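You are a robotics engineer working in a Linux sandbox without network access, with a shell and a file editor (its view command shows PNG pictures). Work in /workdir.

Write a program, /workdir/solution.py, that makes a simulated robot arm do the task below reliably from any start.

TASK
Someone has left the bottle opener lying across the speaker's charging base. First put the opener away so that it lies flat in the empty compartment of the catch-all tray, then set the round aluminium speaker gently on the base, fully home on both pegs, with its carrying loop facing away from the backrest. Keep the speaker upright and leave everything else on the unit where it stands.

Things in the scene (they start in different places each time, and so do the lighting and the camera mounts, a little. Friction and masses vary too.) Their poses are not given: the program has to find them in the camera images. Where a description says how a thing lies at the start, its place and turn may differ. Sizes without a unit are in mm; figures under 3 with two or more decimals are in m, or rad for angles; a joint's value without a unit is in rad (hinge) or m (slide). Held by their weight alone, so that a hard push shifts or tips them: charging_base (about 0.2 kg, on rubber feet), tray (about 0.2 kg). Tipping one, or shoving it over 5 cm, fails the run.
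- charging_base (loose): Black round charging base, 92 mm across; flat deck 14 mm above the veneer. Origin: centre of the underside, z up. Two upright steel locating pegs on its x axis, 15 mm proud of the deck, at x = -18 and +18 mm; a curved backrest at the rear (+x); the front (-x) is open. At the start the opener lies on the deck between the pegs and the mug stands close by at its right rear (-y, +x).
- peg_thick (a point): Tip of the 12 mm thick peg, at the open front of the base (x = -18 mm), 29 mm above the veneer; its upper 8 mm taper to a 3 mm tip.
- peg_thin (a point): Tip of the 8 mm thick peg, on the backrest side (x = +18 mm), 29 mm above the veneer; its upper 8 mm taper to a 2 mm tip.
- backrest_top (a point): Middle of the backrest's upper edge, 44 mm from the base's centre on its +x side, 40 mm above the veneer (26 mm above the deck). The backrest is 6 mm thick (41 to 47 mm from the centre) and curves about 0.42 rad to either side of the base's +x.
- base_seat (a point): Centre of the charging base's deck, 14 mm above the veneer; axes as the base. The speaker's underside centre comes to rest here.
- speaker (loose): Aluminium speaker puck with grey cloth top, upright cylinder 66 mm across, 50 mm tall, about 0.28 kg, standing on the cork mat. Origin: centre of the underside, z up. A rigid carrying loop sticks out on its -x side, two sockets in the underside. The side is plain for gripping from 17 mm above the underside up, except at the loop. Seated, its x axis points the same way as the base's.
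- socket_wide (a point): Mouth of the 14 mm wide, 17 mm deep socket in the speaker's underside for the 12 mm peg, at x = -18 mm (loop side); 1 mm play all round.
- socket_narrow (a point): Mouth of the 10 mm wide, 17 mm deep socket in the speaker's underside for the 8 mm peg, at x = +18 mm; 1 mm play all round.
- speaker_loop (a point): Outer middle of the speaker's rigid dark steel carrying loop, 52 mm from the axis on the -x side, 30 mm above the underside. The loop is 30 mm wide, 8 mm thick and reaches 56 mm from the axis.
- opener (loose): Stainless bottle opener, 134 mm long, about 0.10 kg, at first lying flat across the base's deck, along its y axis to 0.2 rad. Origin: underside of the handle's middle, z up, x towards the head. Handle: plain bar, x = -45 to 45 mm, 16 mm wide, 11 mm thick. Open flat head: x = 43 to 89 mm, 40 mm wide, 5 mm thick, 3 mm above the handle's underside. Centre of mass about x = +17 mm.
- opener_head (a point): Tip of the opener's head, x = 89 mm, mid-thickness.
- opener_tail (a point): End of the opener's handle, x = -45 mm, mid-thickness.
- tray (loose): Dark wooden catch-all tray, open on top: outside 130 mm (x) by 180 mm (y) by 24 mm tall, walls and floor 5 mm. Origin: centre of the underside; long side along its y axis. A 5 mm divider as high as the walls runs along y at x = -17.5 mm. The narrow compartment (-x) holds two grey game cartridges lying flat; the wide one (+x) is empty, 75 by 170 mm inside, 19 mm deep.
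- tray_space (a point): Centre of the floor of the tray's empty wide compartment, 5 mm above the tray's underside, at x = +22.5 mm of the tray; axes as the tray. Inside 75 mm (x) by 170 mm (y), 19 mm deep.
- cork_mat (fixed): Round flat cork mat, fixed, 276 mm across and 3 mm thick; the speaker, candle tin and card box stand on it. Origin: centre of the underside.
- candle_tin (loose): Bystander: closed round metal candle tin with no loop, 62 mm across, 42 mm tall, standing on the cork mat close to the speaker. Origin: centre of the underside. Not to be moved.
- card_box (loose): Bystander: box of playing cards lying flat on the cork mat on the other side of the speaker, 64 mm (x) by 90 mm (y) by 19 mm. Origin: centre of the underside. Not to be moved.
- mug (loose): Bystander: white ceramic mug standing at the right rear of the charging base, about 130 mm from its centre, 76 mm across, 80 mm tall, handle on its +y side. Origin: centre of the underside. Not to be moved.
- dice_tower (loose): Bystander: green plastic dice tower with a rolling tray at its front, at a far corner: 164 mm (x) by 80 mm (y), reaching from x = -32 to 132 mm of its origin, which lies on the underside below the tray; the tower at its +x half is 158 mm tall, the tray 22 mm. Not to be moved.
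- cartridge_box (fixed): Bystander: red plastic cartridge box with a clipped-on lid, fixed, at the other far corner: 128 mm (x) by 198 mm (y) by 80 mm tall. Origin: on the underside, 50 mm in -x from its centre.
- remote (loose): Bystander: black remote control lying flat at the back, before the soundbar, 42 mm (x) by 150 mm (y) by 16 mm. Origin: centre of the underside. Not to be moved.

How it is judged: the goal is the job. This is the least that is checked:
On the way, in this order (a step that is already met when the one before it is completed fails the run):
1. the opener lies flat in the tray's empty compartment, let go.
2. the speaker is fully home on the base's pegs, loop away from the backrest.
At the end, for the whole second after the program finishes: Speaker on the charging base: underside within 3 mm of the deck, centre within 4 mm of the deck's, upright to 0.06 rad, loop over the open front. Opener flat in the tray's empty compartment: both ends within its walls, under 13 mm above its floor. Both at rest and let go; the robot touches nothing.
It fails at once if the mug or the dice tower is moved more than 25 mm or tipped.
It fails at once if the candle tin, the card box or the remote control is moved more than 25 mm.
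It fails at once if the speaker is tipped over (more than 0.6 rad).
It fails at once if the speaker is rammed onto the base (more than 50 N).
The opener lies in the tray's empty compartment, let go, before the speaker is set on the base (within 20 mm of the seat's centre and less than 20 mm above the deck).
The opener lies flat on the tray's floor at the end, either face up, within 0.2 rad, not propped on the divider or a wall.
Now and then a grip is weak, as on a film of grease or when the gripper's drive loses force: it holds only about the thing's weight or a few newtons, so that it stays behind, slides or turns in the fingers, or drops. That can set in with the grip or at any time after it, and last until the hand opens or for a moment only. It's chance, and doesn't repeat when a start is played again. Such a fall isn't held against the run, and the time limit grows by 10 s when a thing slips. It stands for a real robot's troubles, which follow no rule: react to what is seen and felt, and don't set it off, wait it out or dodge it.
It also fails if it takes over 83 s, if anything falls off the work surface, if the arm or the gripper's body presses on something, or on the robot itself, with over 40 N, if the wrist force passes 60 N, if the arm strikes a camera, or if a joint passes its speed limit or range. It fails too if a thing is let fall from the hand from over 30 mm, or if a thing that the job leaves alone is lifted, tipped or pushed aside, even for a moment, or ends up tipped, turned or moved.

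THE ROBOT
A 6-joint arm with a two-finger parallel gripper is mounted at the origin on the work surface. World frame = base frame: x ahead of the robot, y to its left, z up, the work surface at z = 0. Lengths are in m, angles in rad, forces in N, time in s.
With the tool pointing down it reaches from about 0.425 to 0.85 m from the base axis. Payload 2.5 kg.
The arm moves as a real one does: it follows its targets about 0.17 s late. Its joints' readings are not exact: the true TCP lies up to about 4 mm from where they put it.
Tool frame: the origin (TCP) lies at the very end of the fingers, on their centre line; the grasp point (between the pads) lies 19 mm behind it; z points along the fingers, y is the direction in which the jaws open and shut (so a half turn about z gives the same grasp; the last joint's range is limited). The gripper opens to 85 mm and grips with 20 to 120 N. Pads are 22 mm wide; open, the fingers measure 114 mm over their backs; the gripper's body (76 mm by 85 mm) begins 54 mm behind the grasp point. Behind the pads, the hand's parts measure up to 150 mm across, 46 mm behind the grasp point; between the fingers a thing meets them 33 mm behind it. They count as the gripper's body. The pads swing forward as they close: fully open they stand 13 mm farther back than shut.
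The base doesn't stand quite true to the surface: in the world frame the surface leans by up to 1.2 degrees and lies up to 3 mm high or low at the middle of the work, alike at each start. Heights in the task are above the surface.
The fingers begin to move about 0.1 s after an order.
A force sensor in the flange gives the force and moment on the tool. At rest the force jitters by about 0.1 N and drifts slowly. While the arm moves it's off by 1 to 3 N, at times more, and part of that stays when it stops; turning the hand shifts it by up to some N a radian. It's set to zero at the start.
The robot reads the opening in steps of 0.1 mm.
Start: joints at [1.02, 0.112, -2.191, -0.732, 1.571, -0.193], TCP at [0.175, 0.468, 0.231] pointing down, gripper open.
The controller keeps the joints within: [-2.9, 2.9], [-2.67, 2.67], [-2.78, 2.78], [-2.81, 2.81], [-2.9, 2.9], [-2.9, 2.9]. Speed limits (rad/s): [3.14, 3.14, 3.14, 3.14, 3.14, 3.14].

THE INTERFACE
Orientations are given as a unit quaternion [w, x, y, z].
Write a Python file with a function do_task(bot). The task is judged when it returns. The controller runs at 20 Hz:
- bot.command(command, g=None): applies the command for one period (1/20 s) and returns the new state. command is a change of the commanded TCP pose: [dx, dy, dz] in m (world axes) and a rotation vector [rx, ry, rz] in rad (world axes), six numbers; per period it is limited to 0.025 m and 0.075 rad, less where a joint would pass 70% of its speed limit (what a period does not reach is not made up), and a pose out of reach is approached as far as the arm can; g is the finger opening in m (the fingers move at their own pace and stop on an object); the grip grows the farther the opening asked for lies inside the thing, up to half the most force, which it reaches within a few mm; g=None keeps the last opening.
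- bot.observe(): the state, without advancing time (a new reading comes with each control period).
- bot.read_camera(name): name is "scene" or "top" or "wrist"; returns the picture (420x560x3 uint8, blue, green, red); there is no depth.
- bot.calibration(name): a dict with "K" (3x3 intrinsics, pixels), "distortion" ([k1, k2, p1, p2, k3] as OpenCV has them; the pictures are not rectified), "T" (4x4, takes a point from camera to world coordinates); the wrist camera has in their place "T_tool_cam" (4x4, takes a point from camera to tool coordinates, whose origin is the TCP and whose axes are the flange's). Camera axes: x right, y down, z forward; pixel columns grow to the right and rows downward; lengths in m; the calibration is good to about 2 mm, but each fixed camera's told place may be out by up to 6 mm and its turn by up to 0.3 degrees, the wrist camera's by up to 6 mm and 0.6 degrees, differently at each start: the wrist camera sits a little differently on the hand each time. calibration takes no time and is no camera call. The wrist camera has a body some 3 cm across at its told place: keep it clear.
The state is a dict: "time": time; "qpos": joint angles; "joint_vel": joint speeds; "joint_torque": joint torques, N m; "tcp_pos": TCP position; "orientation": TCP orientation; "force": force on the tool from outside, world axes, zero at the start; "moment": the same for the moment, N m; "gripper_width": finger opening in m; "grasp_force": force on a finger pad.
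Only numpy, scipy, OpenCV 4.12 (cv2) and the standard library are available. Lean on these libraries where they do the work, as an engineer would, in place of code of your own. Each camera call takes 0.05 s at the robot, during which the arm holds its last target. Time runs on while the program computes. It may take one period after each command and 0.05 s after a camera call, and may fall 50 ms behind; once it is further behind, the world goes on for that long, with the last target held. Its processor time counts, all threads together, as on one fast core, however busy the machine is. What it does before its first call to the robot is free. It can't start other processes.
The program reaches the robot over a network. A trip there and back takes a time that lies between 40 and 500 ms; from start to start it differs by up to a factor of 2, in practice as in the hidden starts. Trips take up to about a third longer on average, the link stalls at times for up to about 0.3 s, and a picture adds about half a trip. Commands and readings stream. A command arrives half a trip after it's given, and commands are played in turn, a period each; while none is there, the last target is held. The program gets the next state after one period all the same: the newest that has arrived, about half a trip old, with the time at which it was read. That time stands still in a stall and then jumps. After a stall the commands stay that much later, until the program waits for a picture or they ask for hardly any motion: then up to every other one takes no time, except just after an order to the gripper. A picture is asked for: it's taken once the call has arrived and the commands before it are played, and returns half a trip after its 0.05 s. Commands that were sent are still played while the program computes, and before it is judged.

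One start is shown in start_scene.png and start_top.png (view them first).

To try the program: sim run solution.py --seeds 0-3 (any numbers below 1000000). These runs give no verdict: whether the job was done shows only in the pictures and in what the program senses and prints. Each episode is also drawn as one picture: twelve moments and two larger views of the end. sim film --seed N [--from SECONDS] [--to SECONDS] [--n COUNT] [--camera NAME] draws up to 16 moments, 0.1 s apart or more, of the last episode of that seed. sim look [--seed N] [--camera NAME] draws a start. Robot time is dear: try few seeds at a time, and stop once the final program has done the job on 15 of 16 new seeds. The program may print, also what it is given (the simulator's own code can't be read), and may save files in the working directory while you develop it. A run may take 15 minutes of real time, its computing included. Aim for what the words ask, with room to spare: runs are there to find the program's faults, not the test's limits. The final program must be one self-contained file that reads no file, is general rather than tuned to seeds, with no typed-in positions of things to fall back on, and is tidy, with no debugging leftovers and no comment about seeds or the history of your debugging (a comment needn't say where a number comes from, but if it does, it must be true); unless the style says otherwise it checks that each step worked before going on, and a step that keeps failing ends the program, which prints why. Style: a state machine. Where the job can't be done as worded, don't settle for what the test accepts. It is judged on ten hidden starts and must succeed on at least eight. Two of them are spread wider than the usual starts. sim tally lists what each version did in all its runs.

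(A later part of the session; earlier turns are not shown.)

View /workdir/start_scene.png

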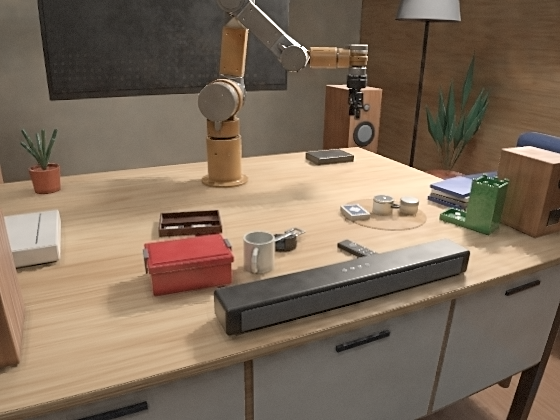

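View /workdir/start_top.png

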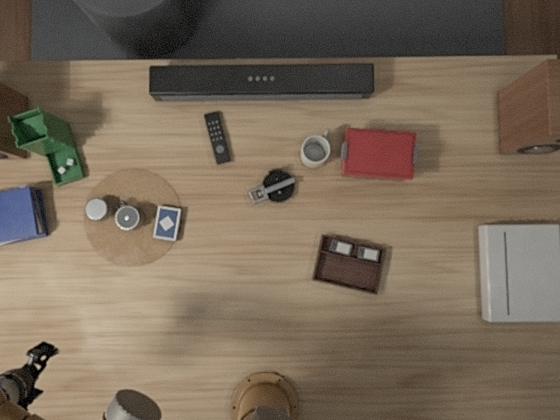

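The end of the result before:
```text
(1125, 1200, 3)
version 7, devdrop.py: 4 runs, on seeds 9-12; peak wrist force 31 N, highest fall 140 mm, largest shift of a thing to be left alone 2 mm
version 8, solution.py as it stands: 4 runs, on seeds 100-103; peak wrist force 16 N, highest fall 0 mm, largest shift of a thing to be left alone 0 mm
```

```bash
cd /workdir && cat > ends.py <<'E'
import cv2,sys,glob,os,numpy as np
r=[cv2.imread(max(glob.glob(f'pics/film_*_{s}.png'),key=os.path.getmtime))[675:] for s in sys.argv[1:]]
cv2.imwrite('m.png',np.vstack(r))
E
python3 ends.py 101 102 103
```

View /workdir/m.png

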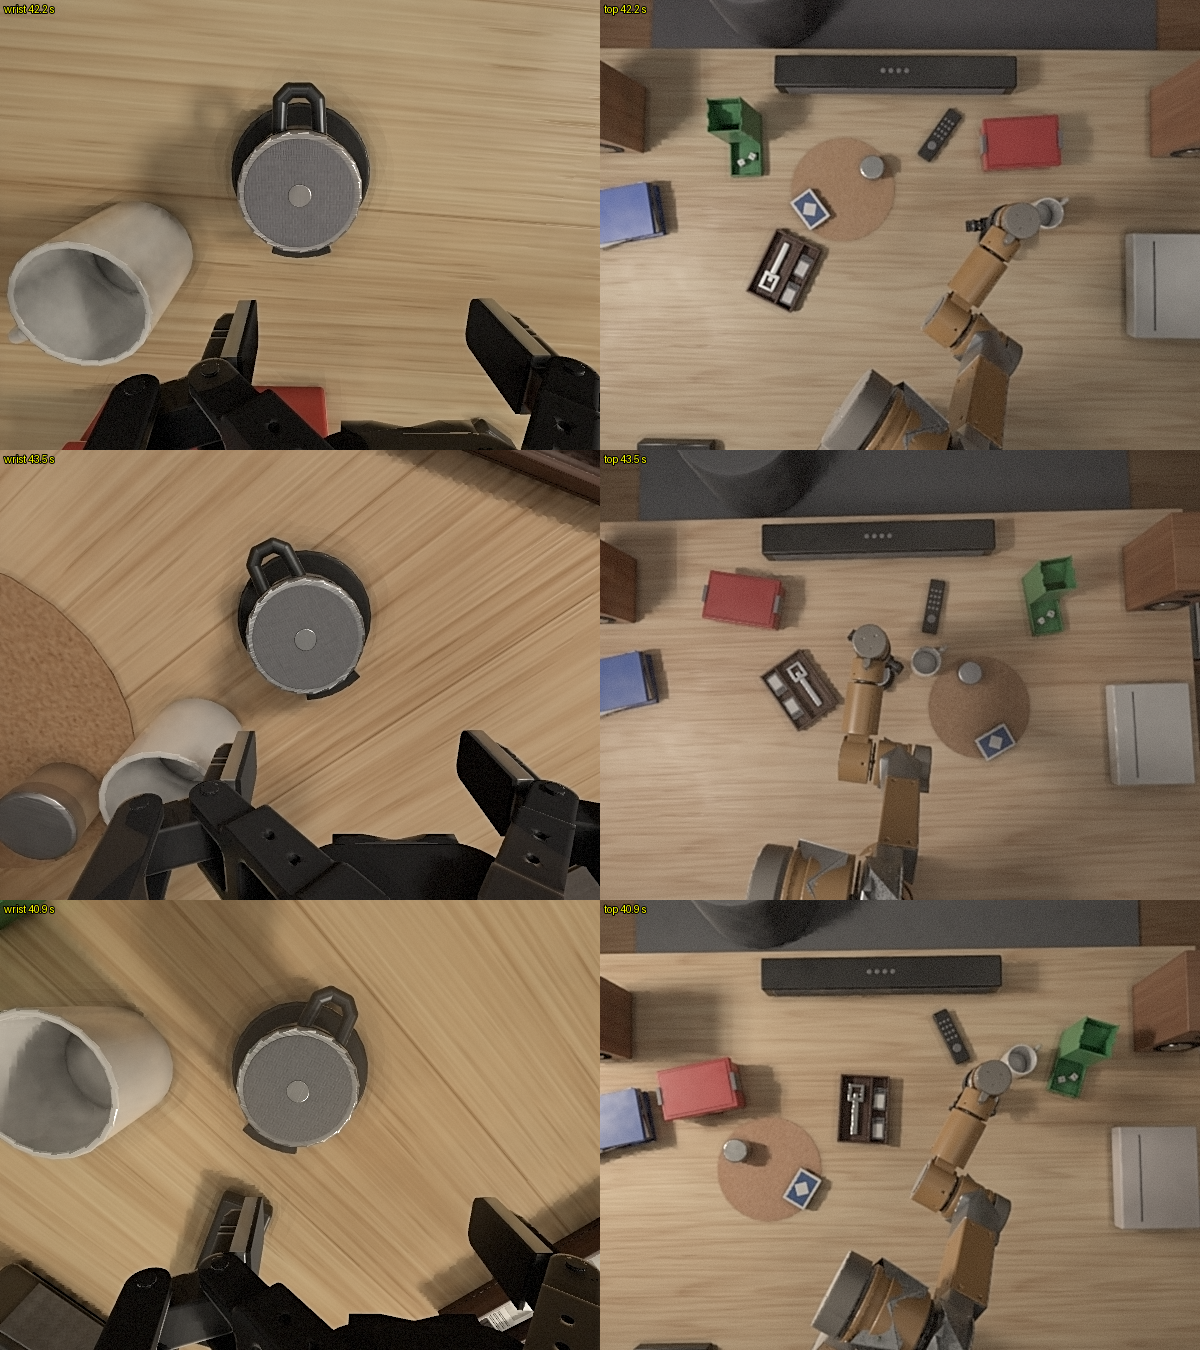

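```bash
cd /workdir && sim run solution.py --seeds 104-107 && python3 ends.py 104 105 106 107
```

View /workdir/m.png

```text
seed 104: ran (48.71 s, 1.19 s of it while the program computed)
  peaks (forces smoothed over 0.04 s; joint_speed as a share of its limit): {'wrist_N': 10.44, 'joint_speed': 0.45}
  printed:
      0.0 s  survey
      0.0 s  locate_tray
      3.5 s  locate_base
      8.4 s  grasp_opener
     12.7 s  stow_opener
     20.1 s  check_opener
     21.6 s  locate_speaker
     29.0 s  grasp_speaker
     32.5 s  lift_speaker
     33.4 s  carry_speaker
     39.8 s  seat_speaker
     46.2 s  check_speaker
     47.4 s  done: the opener is in the tray and the speaker is home
seed 105: ran (44.05 s, 1.17 s of it while the program computed)
  peaks (forces smoothed over 0.04 s; joint_speed as a share of its limit): {'wrist_N': 10.57, 'joint_speed': 0.6}
  printed:
      0.0 s  survey
      0.0 s  locate_tray
      3.9 s  locate_base
      8.2 s  grasp_opener
     12.5 s  stow_opener
     18.8 s  check_opener
     20.1 s  locate_speaker
     25.8 s  grasp_speaker
     29.2 s  lift_speaker
     30.1 s  carry_speaker
     35.6 s  seat_speaker
     41.5 s  check_speaker
     42.7 s  done: the opener is in the tray and the speaker is home
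seed 106: ran (51.83 s, 1.43 s of it while the program computed)
  peaks (forces smoothed over 0.04 s; joint_speed as a share of its limit): {'wrist_N': 8.96, 'joint_speed': 0.45}
  printed:
      0.0 s  survey
      0.0 s  locate_tray
      3.3 s  locate_base
      8.1 s  grasp_opener
     13.5 s    no firm grip on the opener
     13.5 s  locate_opener
     16.7 s  grasp_opener
     20.8 s  stow_opener
     27.7 s  check_opener
     29.1 s  locate_speaker
     34.0 s  grasp_speaker
     37.4 s  lift_speaker
     38.4 s  carry_speaker
     43.0 s  seat_speaker
     49.4 s  check_speaker
     50.5 s  done: the opener is in the tray and the speaker is home
seed 107: ran (45.09 s, 1.24 s of it while the program computed)
  peaks (forces smoothed over 0.04 s; joint_speed as a share of its limit): {'wrist_N': 10.42, 'joint_speed': 0.42}
  printed:
      0.0 s  survey
      0.0 s  locate_tray
      2.0 s  locate_base
      7.7 s  grasp_opener
     11.9 s  stow_opener
     19.6 s  check_opener
     21.1 s  locate_speaker
     25.7 s  grasp_speaker
     29.0 s  lift_speaker
     30.0 s  carry_speaker
     35.4 s  seat_speaker
     42.6 s  check_speaker
     43.7 s  done: the opener is in the tray and the speaker is home
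seed 104 drawn, picture: /workdir/pics/film_31_104.png
seed 105 drawn, picture: /workdir/pics/film_31_105.png
seed 106 drawn, picture: /workdir/pics/film_31_106.png
seed 107 drawn, picture: /workdir/pics/film_31_107.png
4 run
```

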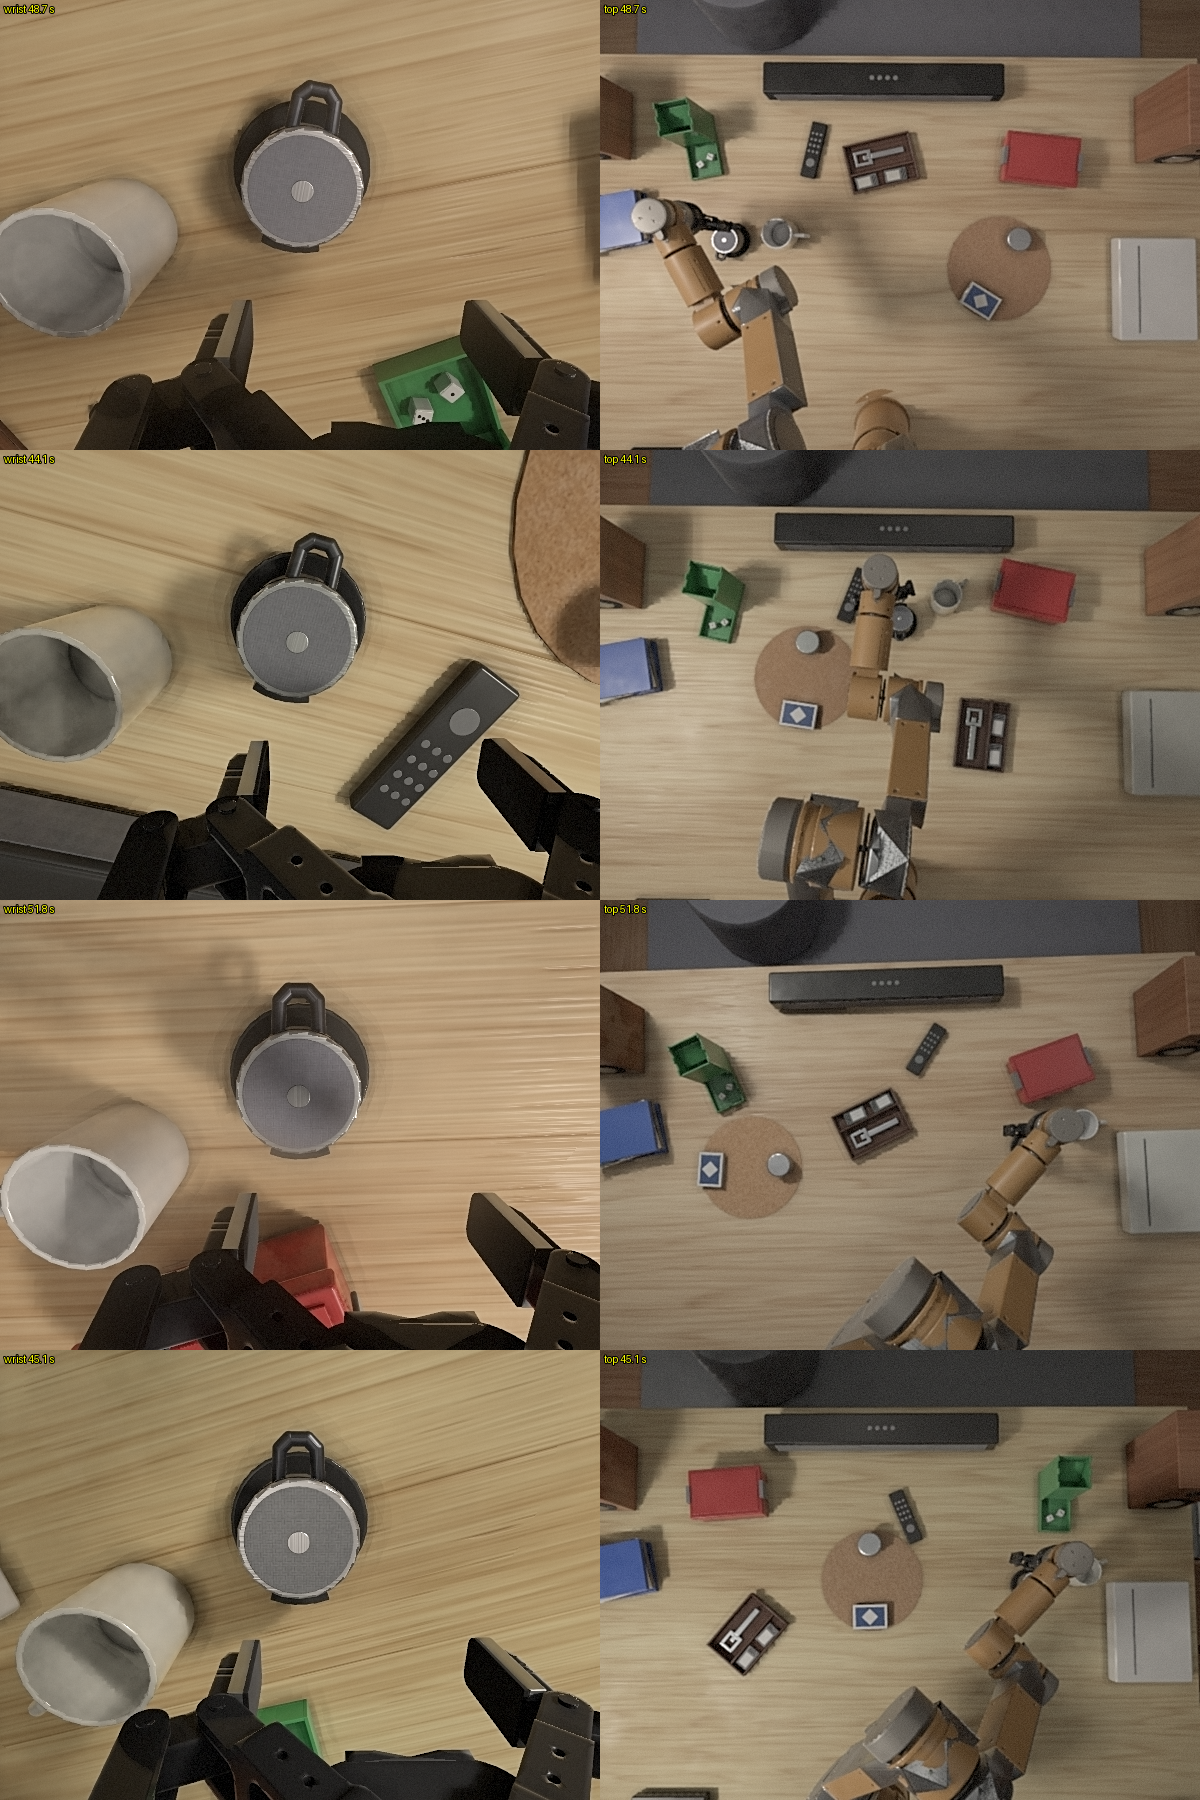

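```bash
cd /workdir && sim run solution.py --seeds 108-111 && python3 ends.py 108 109 110 111
```

View /workdir/m.png

```text
seed 108: ran (43.12 s, 1.22 s of it while the program computed)
  peaks (forces smoothed over 0.04 s; joint_speed as a share of its limit): {'wrist_N': 16.76, 'joint_speed': 0.46}
  printed:
      0.0 s  survey
      0.0 s  locate_tray
      2.2 s  locate_base
      7.3 s  grasp_opener
     11.8 s  stow_opener
     19.0 s  check_opener
     20.3 s  locate_speaker
     26.7 s  grasp_speaker
     30.3 s  lift_speaker
     31.2 s  carry_speaker
     33.7 s  seat_speaker
     40.5 s  check_speaker
     41.8 s  done: the opener is in the tray and the speaker is home
seed 109: ran (43.17 s, 1.23 s of it while the program computed)
  peaks (forces smoothed over 0.04 s; joint_speed as a share of its limit): {'wrist_N': 14.64, 'joint_speed': 0.4}
  printed:
      0.0 s  survey
      0.0 s  locate_tray
      3.5 s  locate_base
      8.4 s  grasp_opener
     12.8 s  stow_opener
     19.5 s  check_opener
     20.9 s  locate_speaker
     25.0 s  grasp_speaker
     28.4 s  lift_speaker
     29.3 s  carry_speaker
     34.2 s  seat_speaker
     40.4 s  check_speaker
     41.8 s  done: the opener is in the tray and the speaker is home
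seed 110: ran (41.79 s, 1.26 s of it while the program computed)
  peaks (forces smoothed over 0.04 s; joint_speed as a share of its limit): {'wrist_N': 9.06, 'joint_speed': 0.6}
  printed:
      0.0 s  survey
      0.0 s  locate_tray
      3.7 s  locate_base
      8.3 s  grasp_opener
     12.4 s  stow_opener
     18.5 s  check_opener
     19.8 s  locate_speaker
     25.3 s  grasp_speaker
     28.6 s  lift_speaker
     29.6 s  carry_speaker
     33.6 s  seat_speaker
     39.4 s  check_speaker
     40.5 s  done: the opener is in the tray and the speaker is home
seed 111: ran (43.96 s, 1.23 s of it while the program computed)
  peaks (forces smoothed over 0.04 s; joint_speed as a share of its limit): {'wrist_N': 7.87, 'joint_speed': 0.58}
  printed:
      0.0 s  survey
      0.0 s  locate_tray
      3.1 s  locate_base
      7.7 s  grasp_opener
     12.2 s  stow_opener
     19.0 s  check_opener
     20.3 s  locate_speaker
     25.2 s  grasp_speaker
     28.8 s  lift_speaker
     29.8 s  carry_speaker
     35.2 s  seat_speaker
     41.5 s  check_speaker
     42.6 s  done: the opener is in the tray and the speaker is home
seed 108 drawn, picture: /workdir/pics/film_35_108.png
seed 109 drawn, picture: /workdir/pics/film_35_109.png
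seed 110 drawn, picture: /workdir/pics/film_35_110.png
seed 111 drawn, picture: /workdir/pics/film_35_111.png
4 run
```

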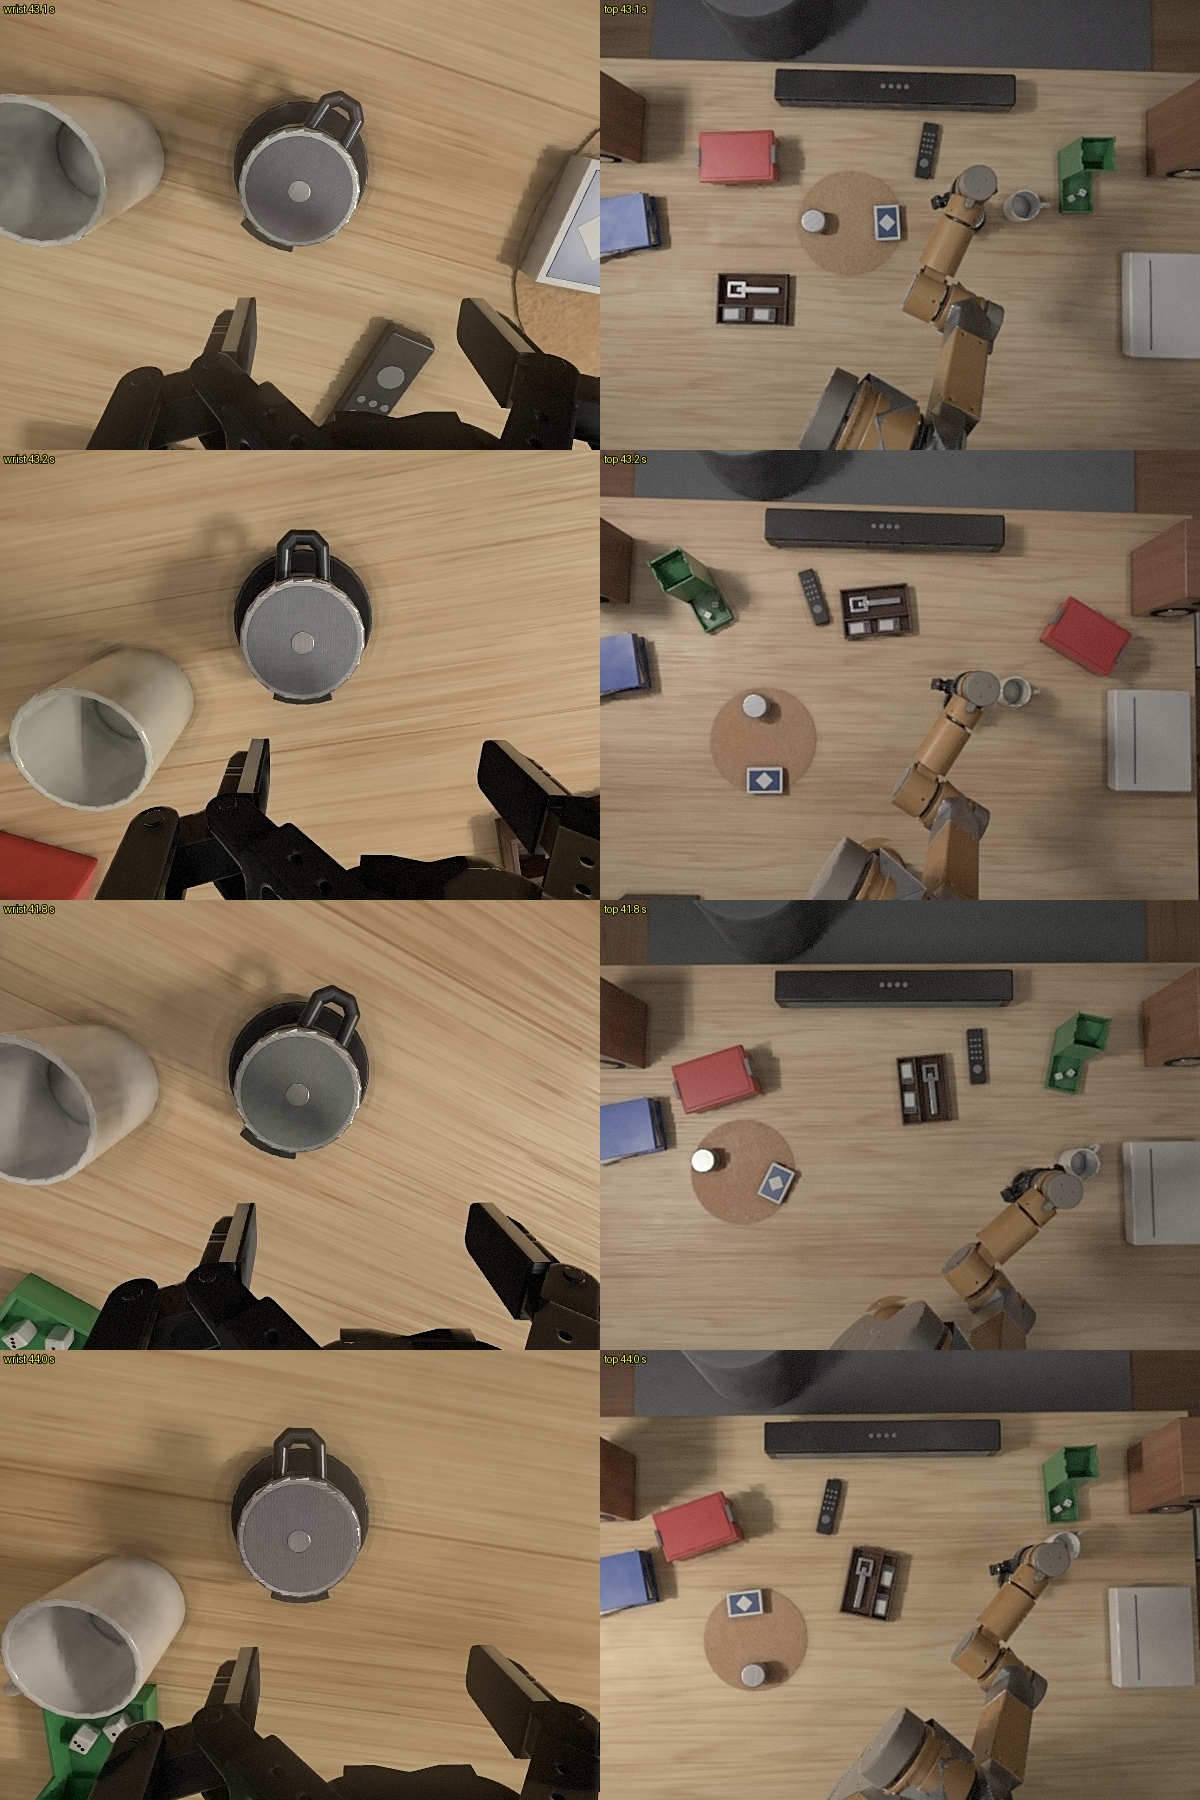

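```bash
cd /workdir && sim run solution.py --seeds 61,72,84,93 && python3 ends.py 61 72 84 93; sim tally | tail -1
```

View /workdir/m.png

```text
seed 61: ran (41.89 s, 1.27 s of it while the program computed)
  peaks (forces smoothed over 0.04 s; joint_speed as a share of its limit): {'wrist_N': 9.74, 'joint_speed': 0.59}
  printed:
      0.0 s  survey
      0.0 s  locate_tray
      3.7 s  locate_base
      8.2 s  grasp_opener
     12.6 s  stow_opener
     19.6 s  check_opener
     20.9 s  locate_speaker
     24.6 s  grasp_speaker
     28.2 s  lift_speaker
     29.1 s  carry_speaker
     33.0 s  seat_speaker
     39.4 s  check_speaker
     40.6 s  done: the opener is in the tray and the speaker is home
seed 72: ran (40.54 s, 1.02 s of it while the program computed)
  peaks (forces smoothed over 0.04 s; joint_speed as a share of its limit): {'wrist_N': 8.24, 'joint_speed': 0.58}
  printed:
      0.0 s  survey
      0.0 s  locate_tray
      3.4 s  locate_base
      7.9 s  grasp_opener
     12.2 s  stow_opener
     18.8 s  check_opener
     20.1 s  locate_speaker
     23.8 s  grasp_speaker
     27.2 s  lift_speaker
     28.1 s  carry_speaker
     32.0 s  seat_speaker
     38.1 s  check_speaker
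     39.2 s  done: the opener is in the tray and the speaker is home
seed 84: ran (41.43 s, 1.14 s of it while the program computed)
  peaks (forces smoothed over 0.04 s; joint_speed as a share of its limit): {'wrist_N': 10.52, 'joint_speed': 0.57}
  printed:
      0.0 s  survey
      0.0 s  locate_tray
      3.5 s  locate_base
      8.0 s  grasp_opener
     12.5 s  stow_opener
     18.9 s  check_opener
     20.3 s  locate_speaker
     24.3 s  grasp_speaker
     28.1 s  lift_speaker
     29.1 s  carry_speaker
     32.5 s  seat_speaker
     38.9 s  check_speaker
     40.1 s  done: the opener is in the tray and the speaker is home
seed 93: ran (43.46 s, 1.23 s of it while the program computed)
  peaks (forces smoothed over 0.04 s; joint_speed as a share of its limit): {'wrist_N': 10.79, 'joint_speed': 0.57}
  printed:
      0.0 s  survey
      0.0 s  locate_tray
      3.5 s  locate_base
      8.8 s  grasp_opener
     13.4 s  stow_opener
     20.8 s  check_opener
     22.1 s  locate_speaker
     25.7 s  grasp_speaker
     29.2 s  lift_speaker
     30.2 s  carry_speaker
     34.2 s  seat_speaker
     40.9 s  check_speaker
     42.1 s  done: the opener is in the tray and the speaker is home
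seed 61 drawn, picture: /workdir/pics/film_39_61.png
seed 72 drawn, picture: /workdir/pics/film_39_72.png
seed 84 drawn, picture: /workdir/pics/film_39_84.png
seed 93 drawn, picture: /workdir/pics/film_39_93.png
4 run
version 8, solution.py as it stands: 16 runs, on seeds 61,72,84,93,100-111; peak wrist force 17 N, highest fall 0 mm, largest shift of a thing to be left alone 0 mm
```

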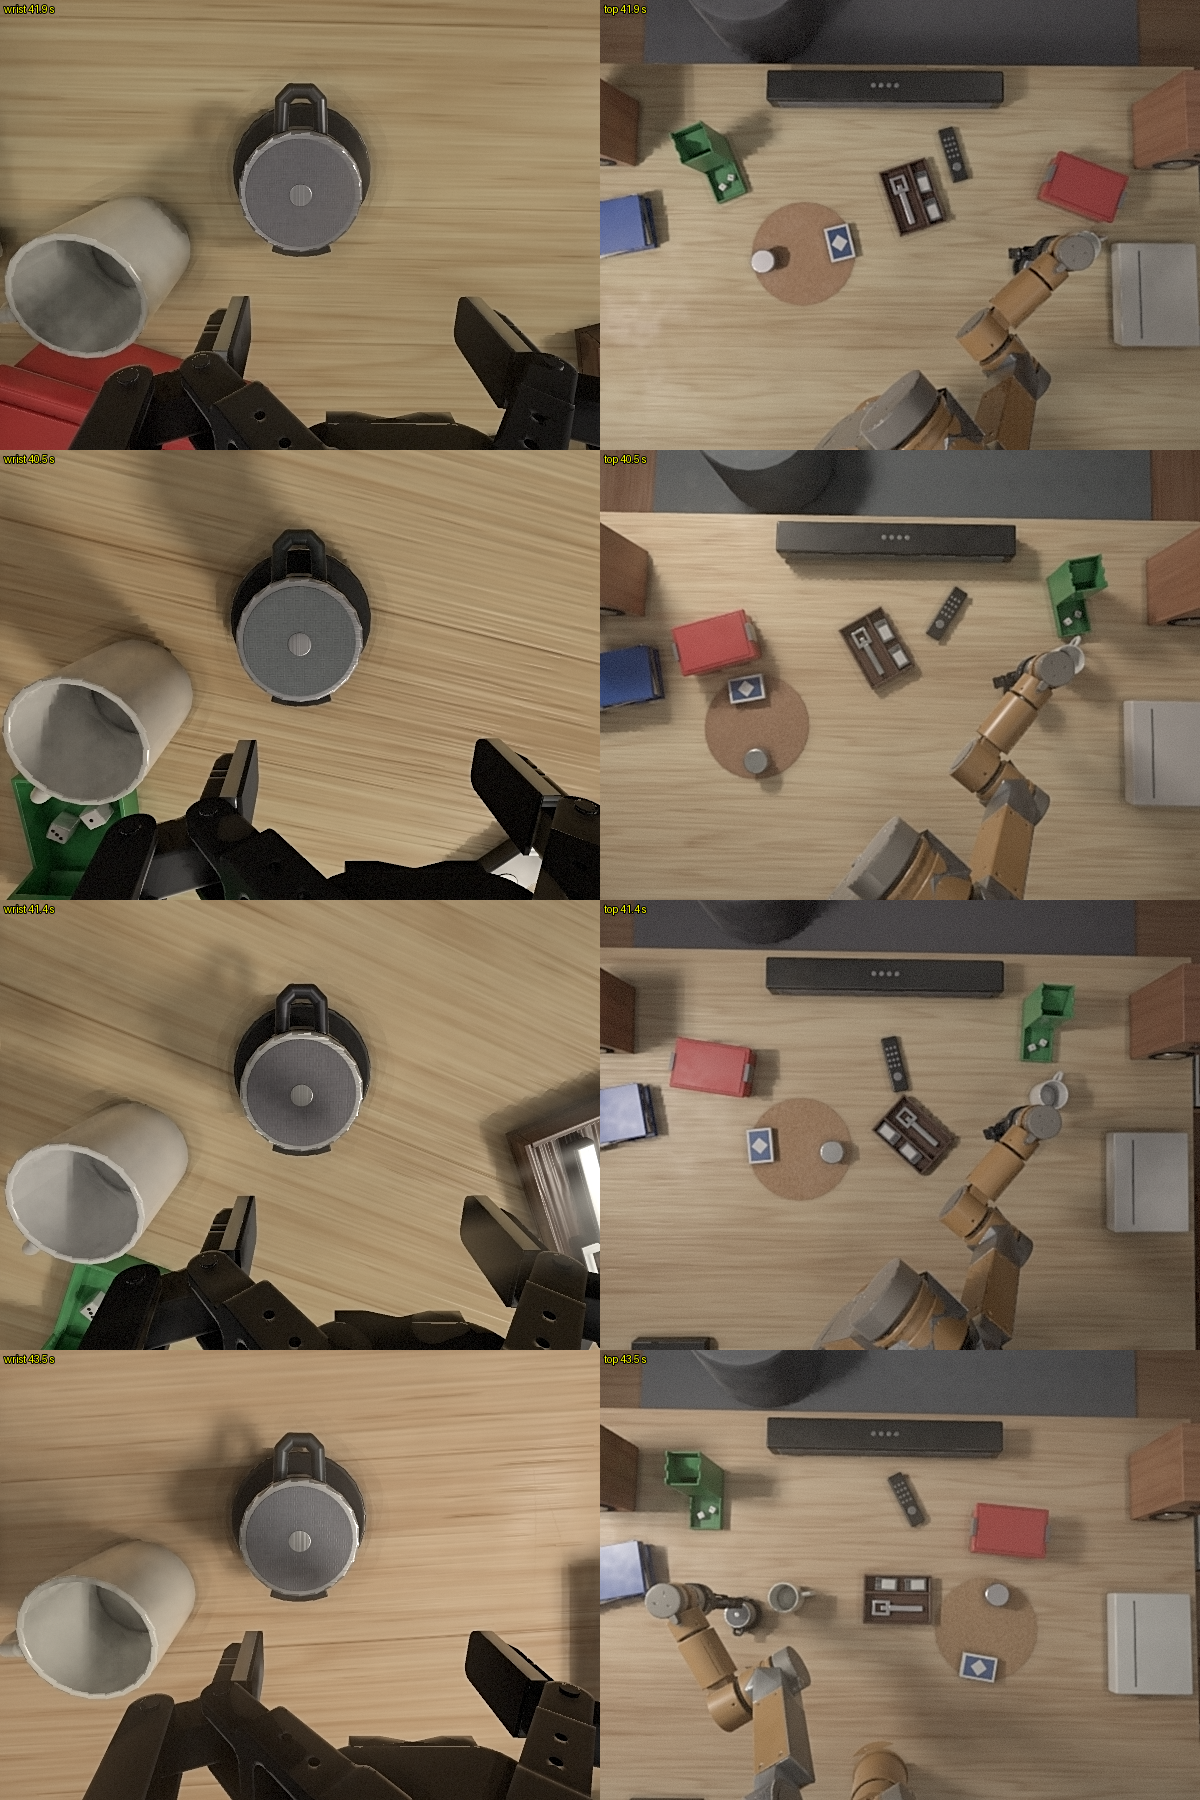

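```bash
cd /workdir && grep -nE 'print|open\(|seed|debug|TODO|^import|^from' solution.py; awk 'length>120' solution.py | wc -l; grep -n '#' solution.py | grep -v -- '----'; sim tally
```

```text
10:from collections import Counter
12:import cv2
13:import numpy as np
14:from scipy.optimize import least_squares
15:from scipy.spatial.transform import Rotation
781:        print(f"{self.arm.state['time']:5.1f} s  {text}")
0
23:# Robot
25:MIN_RADIUS = 0.41           # nearest the TCP is sent to the base axis
26:WRIST_LIMIT = 2.72          # usable part of the last joint's range
29:# Things
33:OPENER_MIDDLE = 0.022       # along the opener, from its origin
39:# Grips: height of the fingertips above the thing's underside, and jaw openings
282:# What lies on the inner side of an edge. GREY and BLACK are told by colour, which ignores shadows;
283:# but colour is blurred in the pictures, so a close search goes by brightness for them too.
333:# Sizes are those at which the edges show in the pictures, a little inside the bevelled outlines.
352:# Points on top of the backrest, and points just beyond its ends.
367:        self.unlike_black = np.log(self.grey + 10) - self.neutral / 100     # wood or cork, even in shadow
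373:    RESTING = (0.02, 0.02, 0.01, 0.2, 0.002, 0.002)     # how far the pose may stray from the guess
374:    SMALL = (0.02, 0.02, 0.01, 0.2, 0.03, 0.03)         # too small to tell the surface's lean
382:        self.support = 0.0      # share of the model's edges that the pictures bear out
392:        self.errors = np.zeros(8)       # mount shift, mount turn, surface lean
564:        if np.cos(expected[3]) < -0.3:      # the loop is in view, and shows the turn and the swing
636:        self.slack = 0.01           # how far the arm may rest from the target; at first it sags
637:        self.grip_width = None      # set while a thing is held
638:        self.delay = 0.4            # from an order to word of its effect
758:        self.poses = {}         # the things' latest known poses
759:        self.tall = None        # cartridge box and dice tower, as obstacle discs
760:        self.start_view = None  # shows the pads against another background
761:        self.tray_view = None   # kept for refitting once the camera is calibrated
762:        self.in_hand = None     # pose of the held thing relative to the hand
763:        self.held = None        # its name
959:            self.poses["tray"][2] += arm.target[2] - hand[2] - 0.002     # one end touches first
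992:        if abs(pitch) > 0.08:       # propped up on something: the hand has to lean with it
1003:        if np.linalg.norm(guess[:2] - self.poses["tin"][:2]) < 0.025:     # the top camera mixed them up
1012:        if np.linalg.norm(speaker.pose[4:] - camera.lean) < 0.15:       # not propped up on anything
version 1, p0.py: 1 runs, on seeds 0; peak wrist force 2 N, highest fall 0 mm, largest shift of a thing to be left alone 0 mm
version 2, p1.py: 3 runs, on seeds 0,8,25; peak wrist force 2 N, highest fall 0 mm, largest shift of a thing to be left alone 0 mm
version 3, dev.py: 3 runs, on seeds 0; peak wrist force 31 N, highest fall 0 mm, largest shift of a thing to be left alone 0 mm
version 4, devtouch.py: 4 runs, on seeds 1-4; peak wrist force 28 N, highest fall 0 mm, largest shift of a thing to be left alone 0 mm
version 5, dev.py: 4 runs, on seeds 2,4-6; peak wrist force 16 N, highest fall 0 mm, largest shift of a thing to be left alone 0 mm
version 6, dev.py: 4 runs, on seeds 2,4,7-8; peak wrist force 21 N, highest fall 0 mm, largest shift of a thing to be left alone 0 mm
version 7, devdrop.py: 4 runs, on seeds 9-12; peak wrist force 31 N, highest fall 140 mm, largest shift of a thing to be left alone 2 mm
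version 8, solution.py as it stands: 16 runs, on seeds 61,72,84,93,100-111; peak wrist force 17 N, highest fall 0 mm, largest shift of a thing to be left alone 0 mm
```

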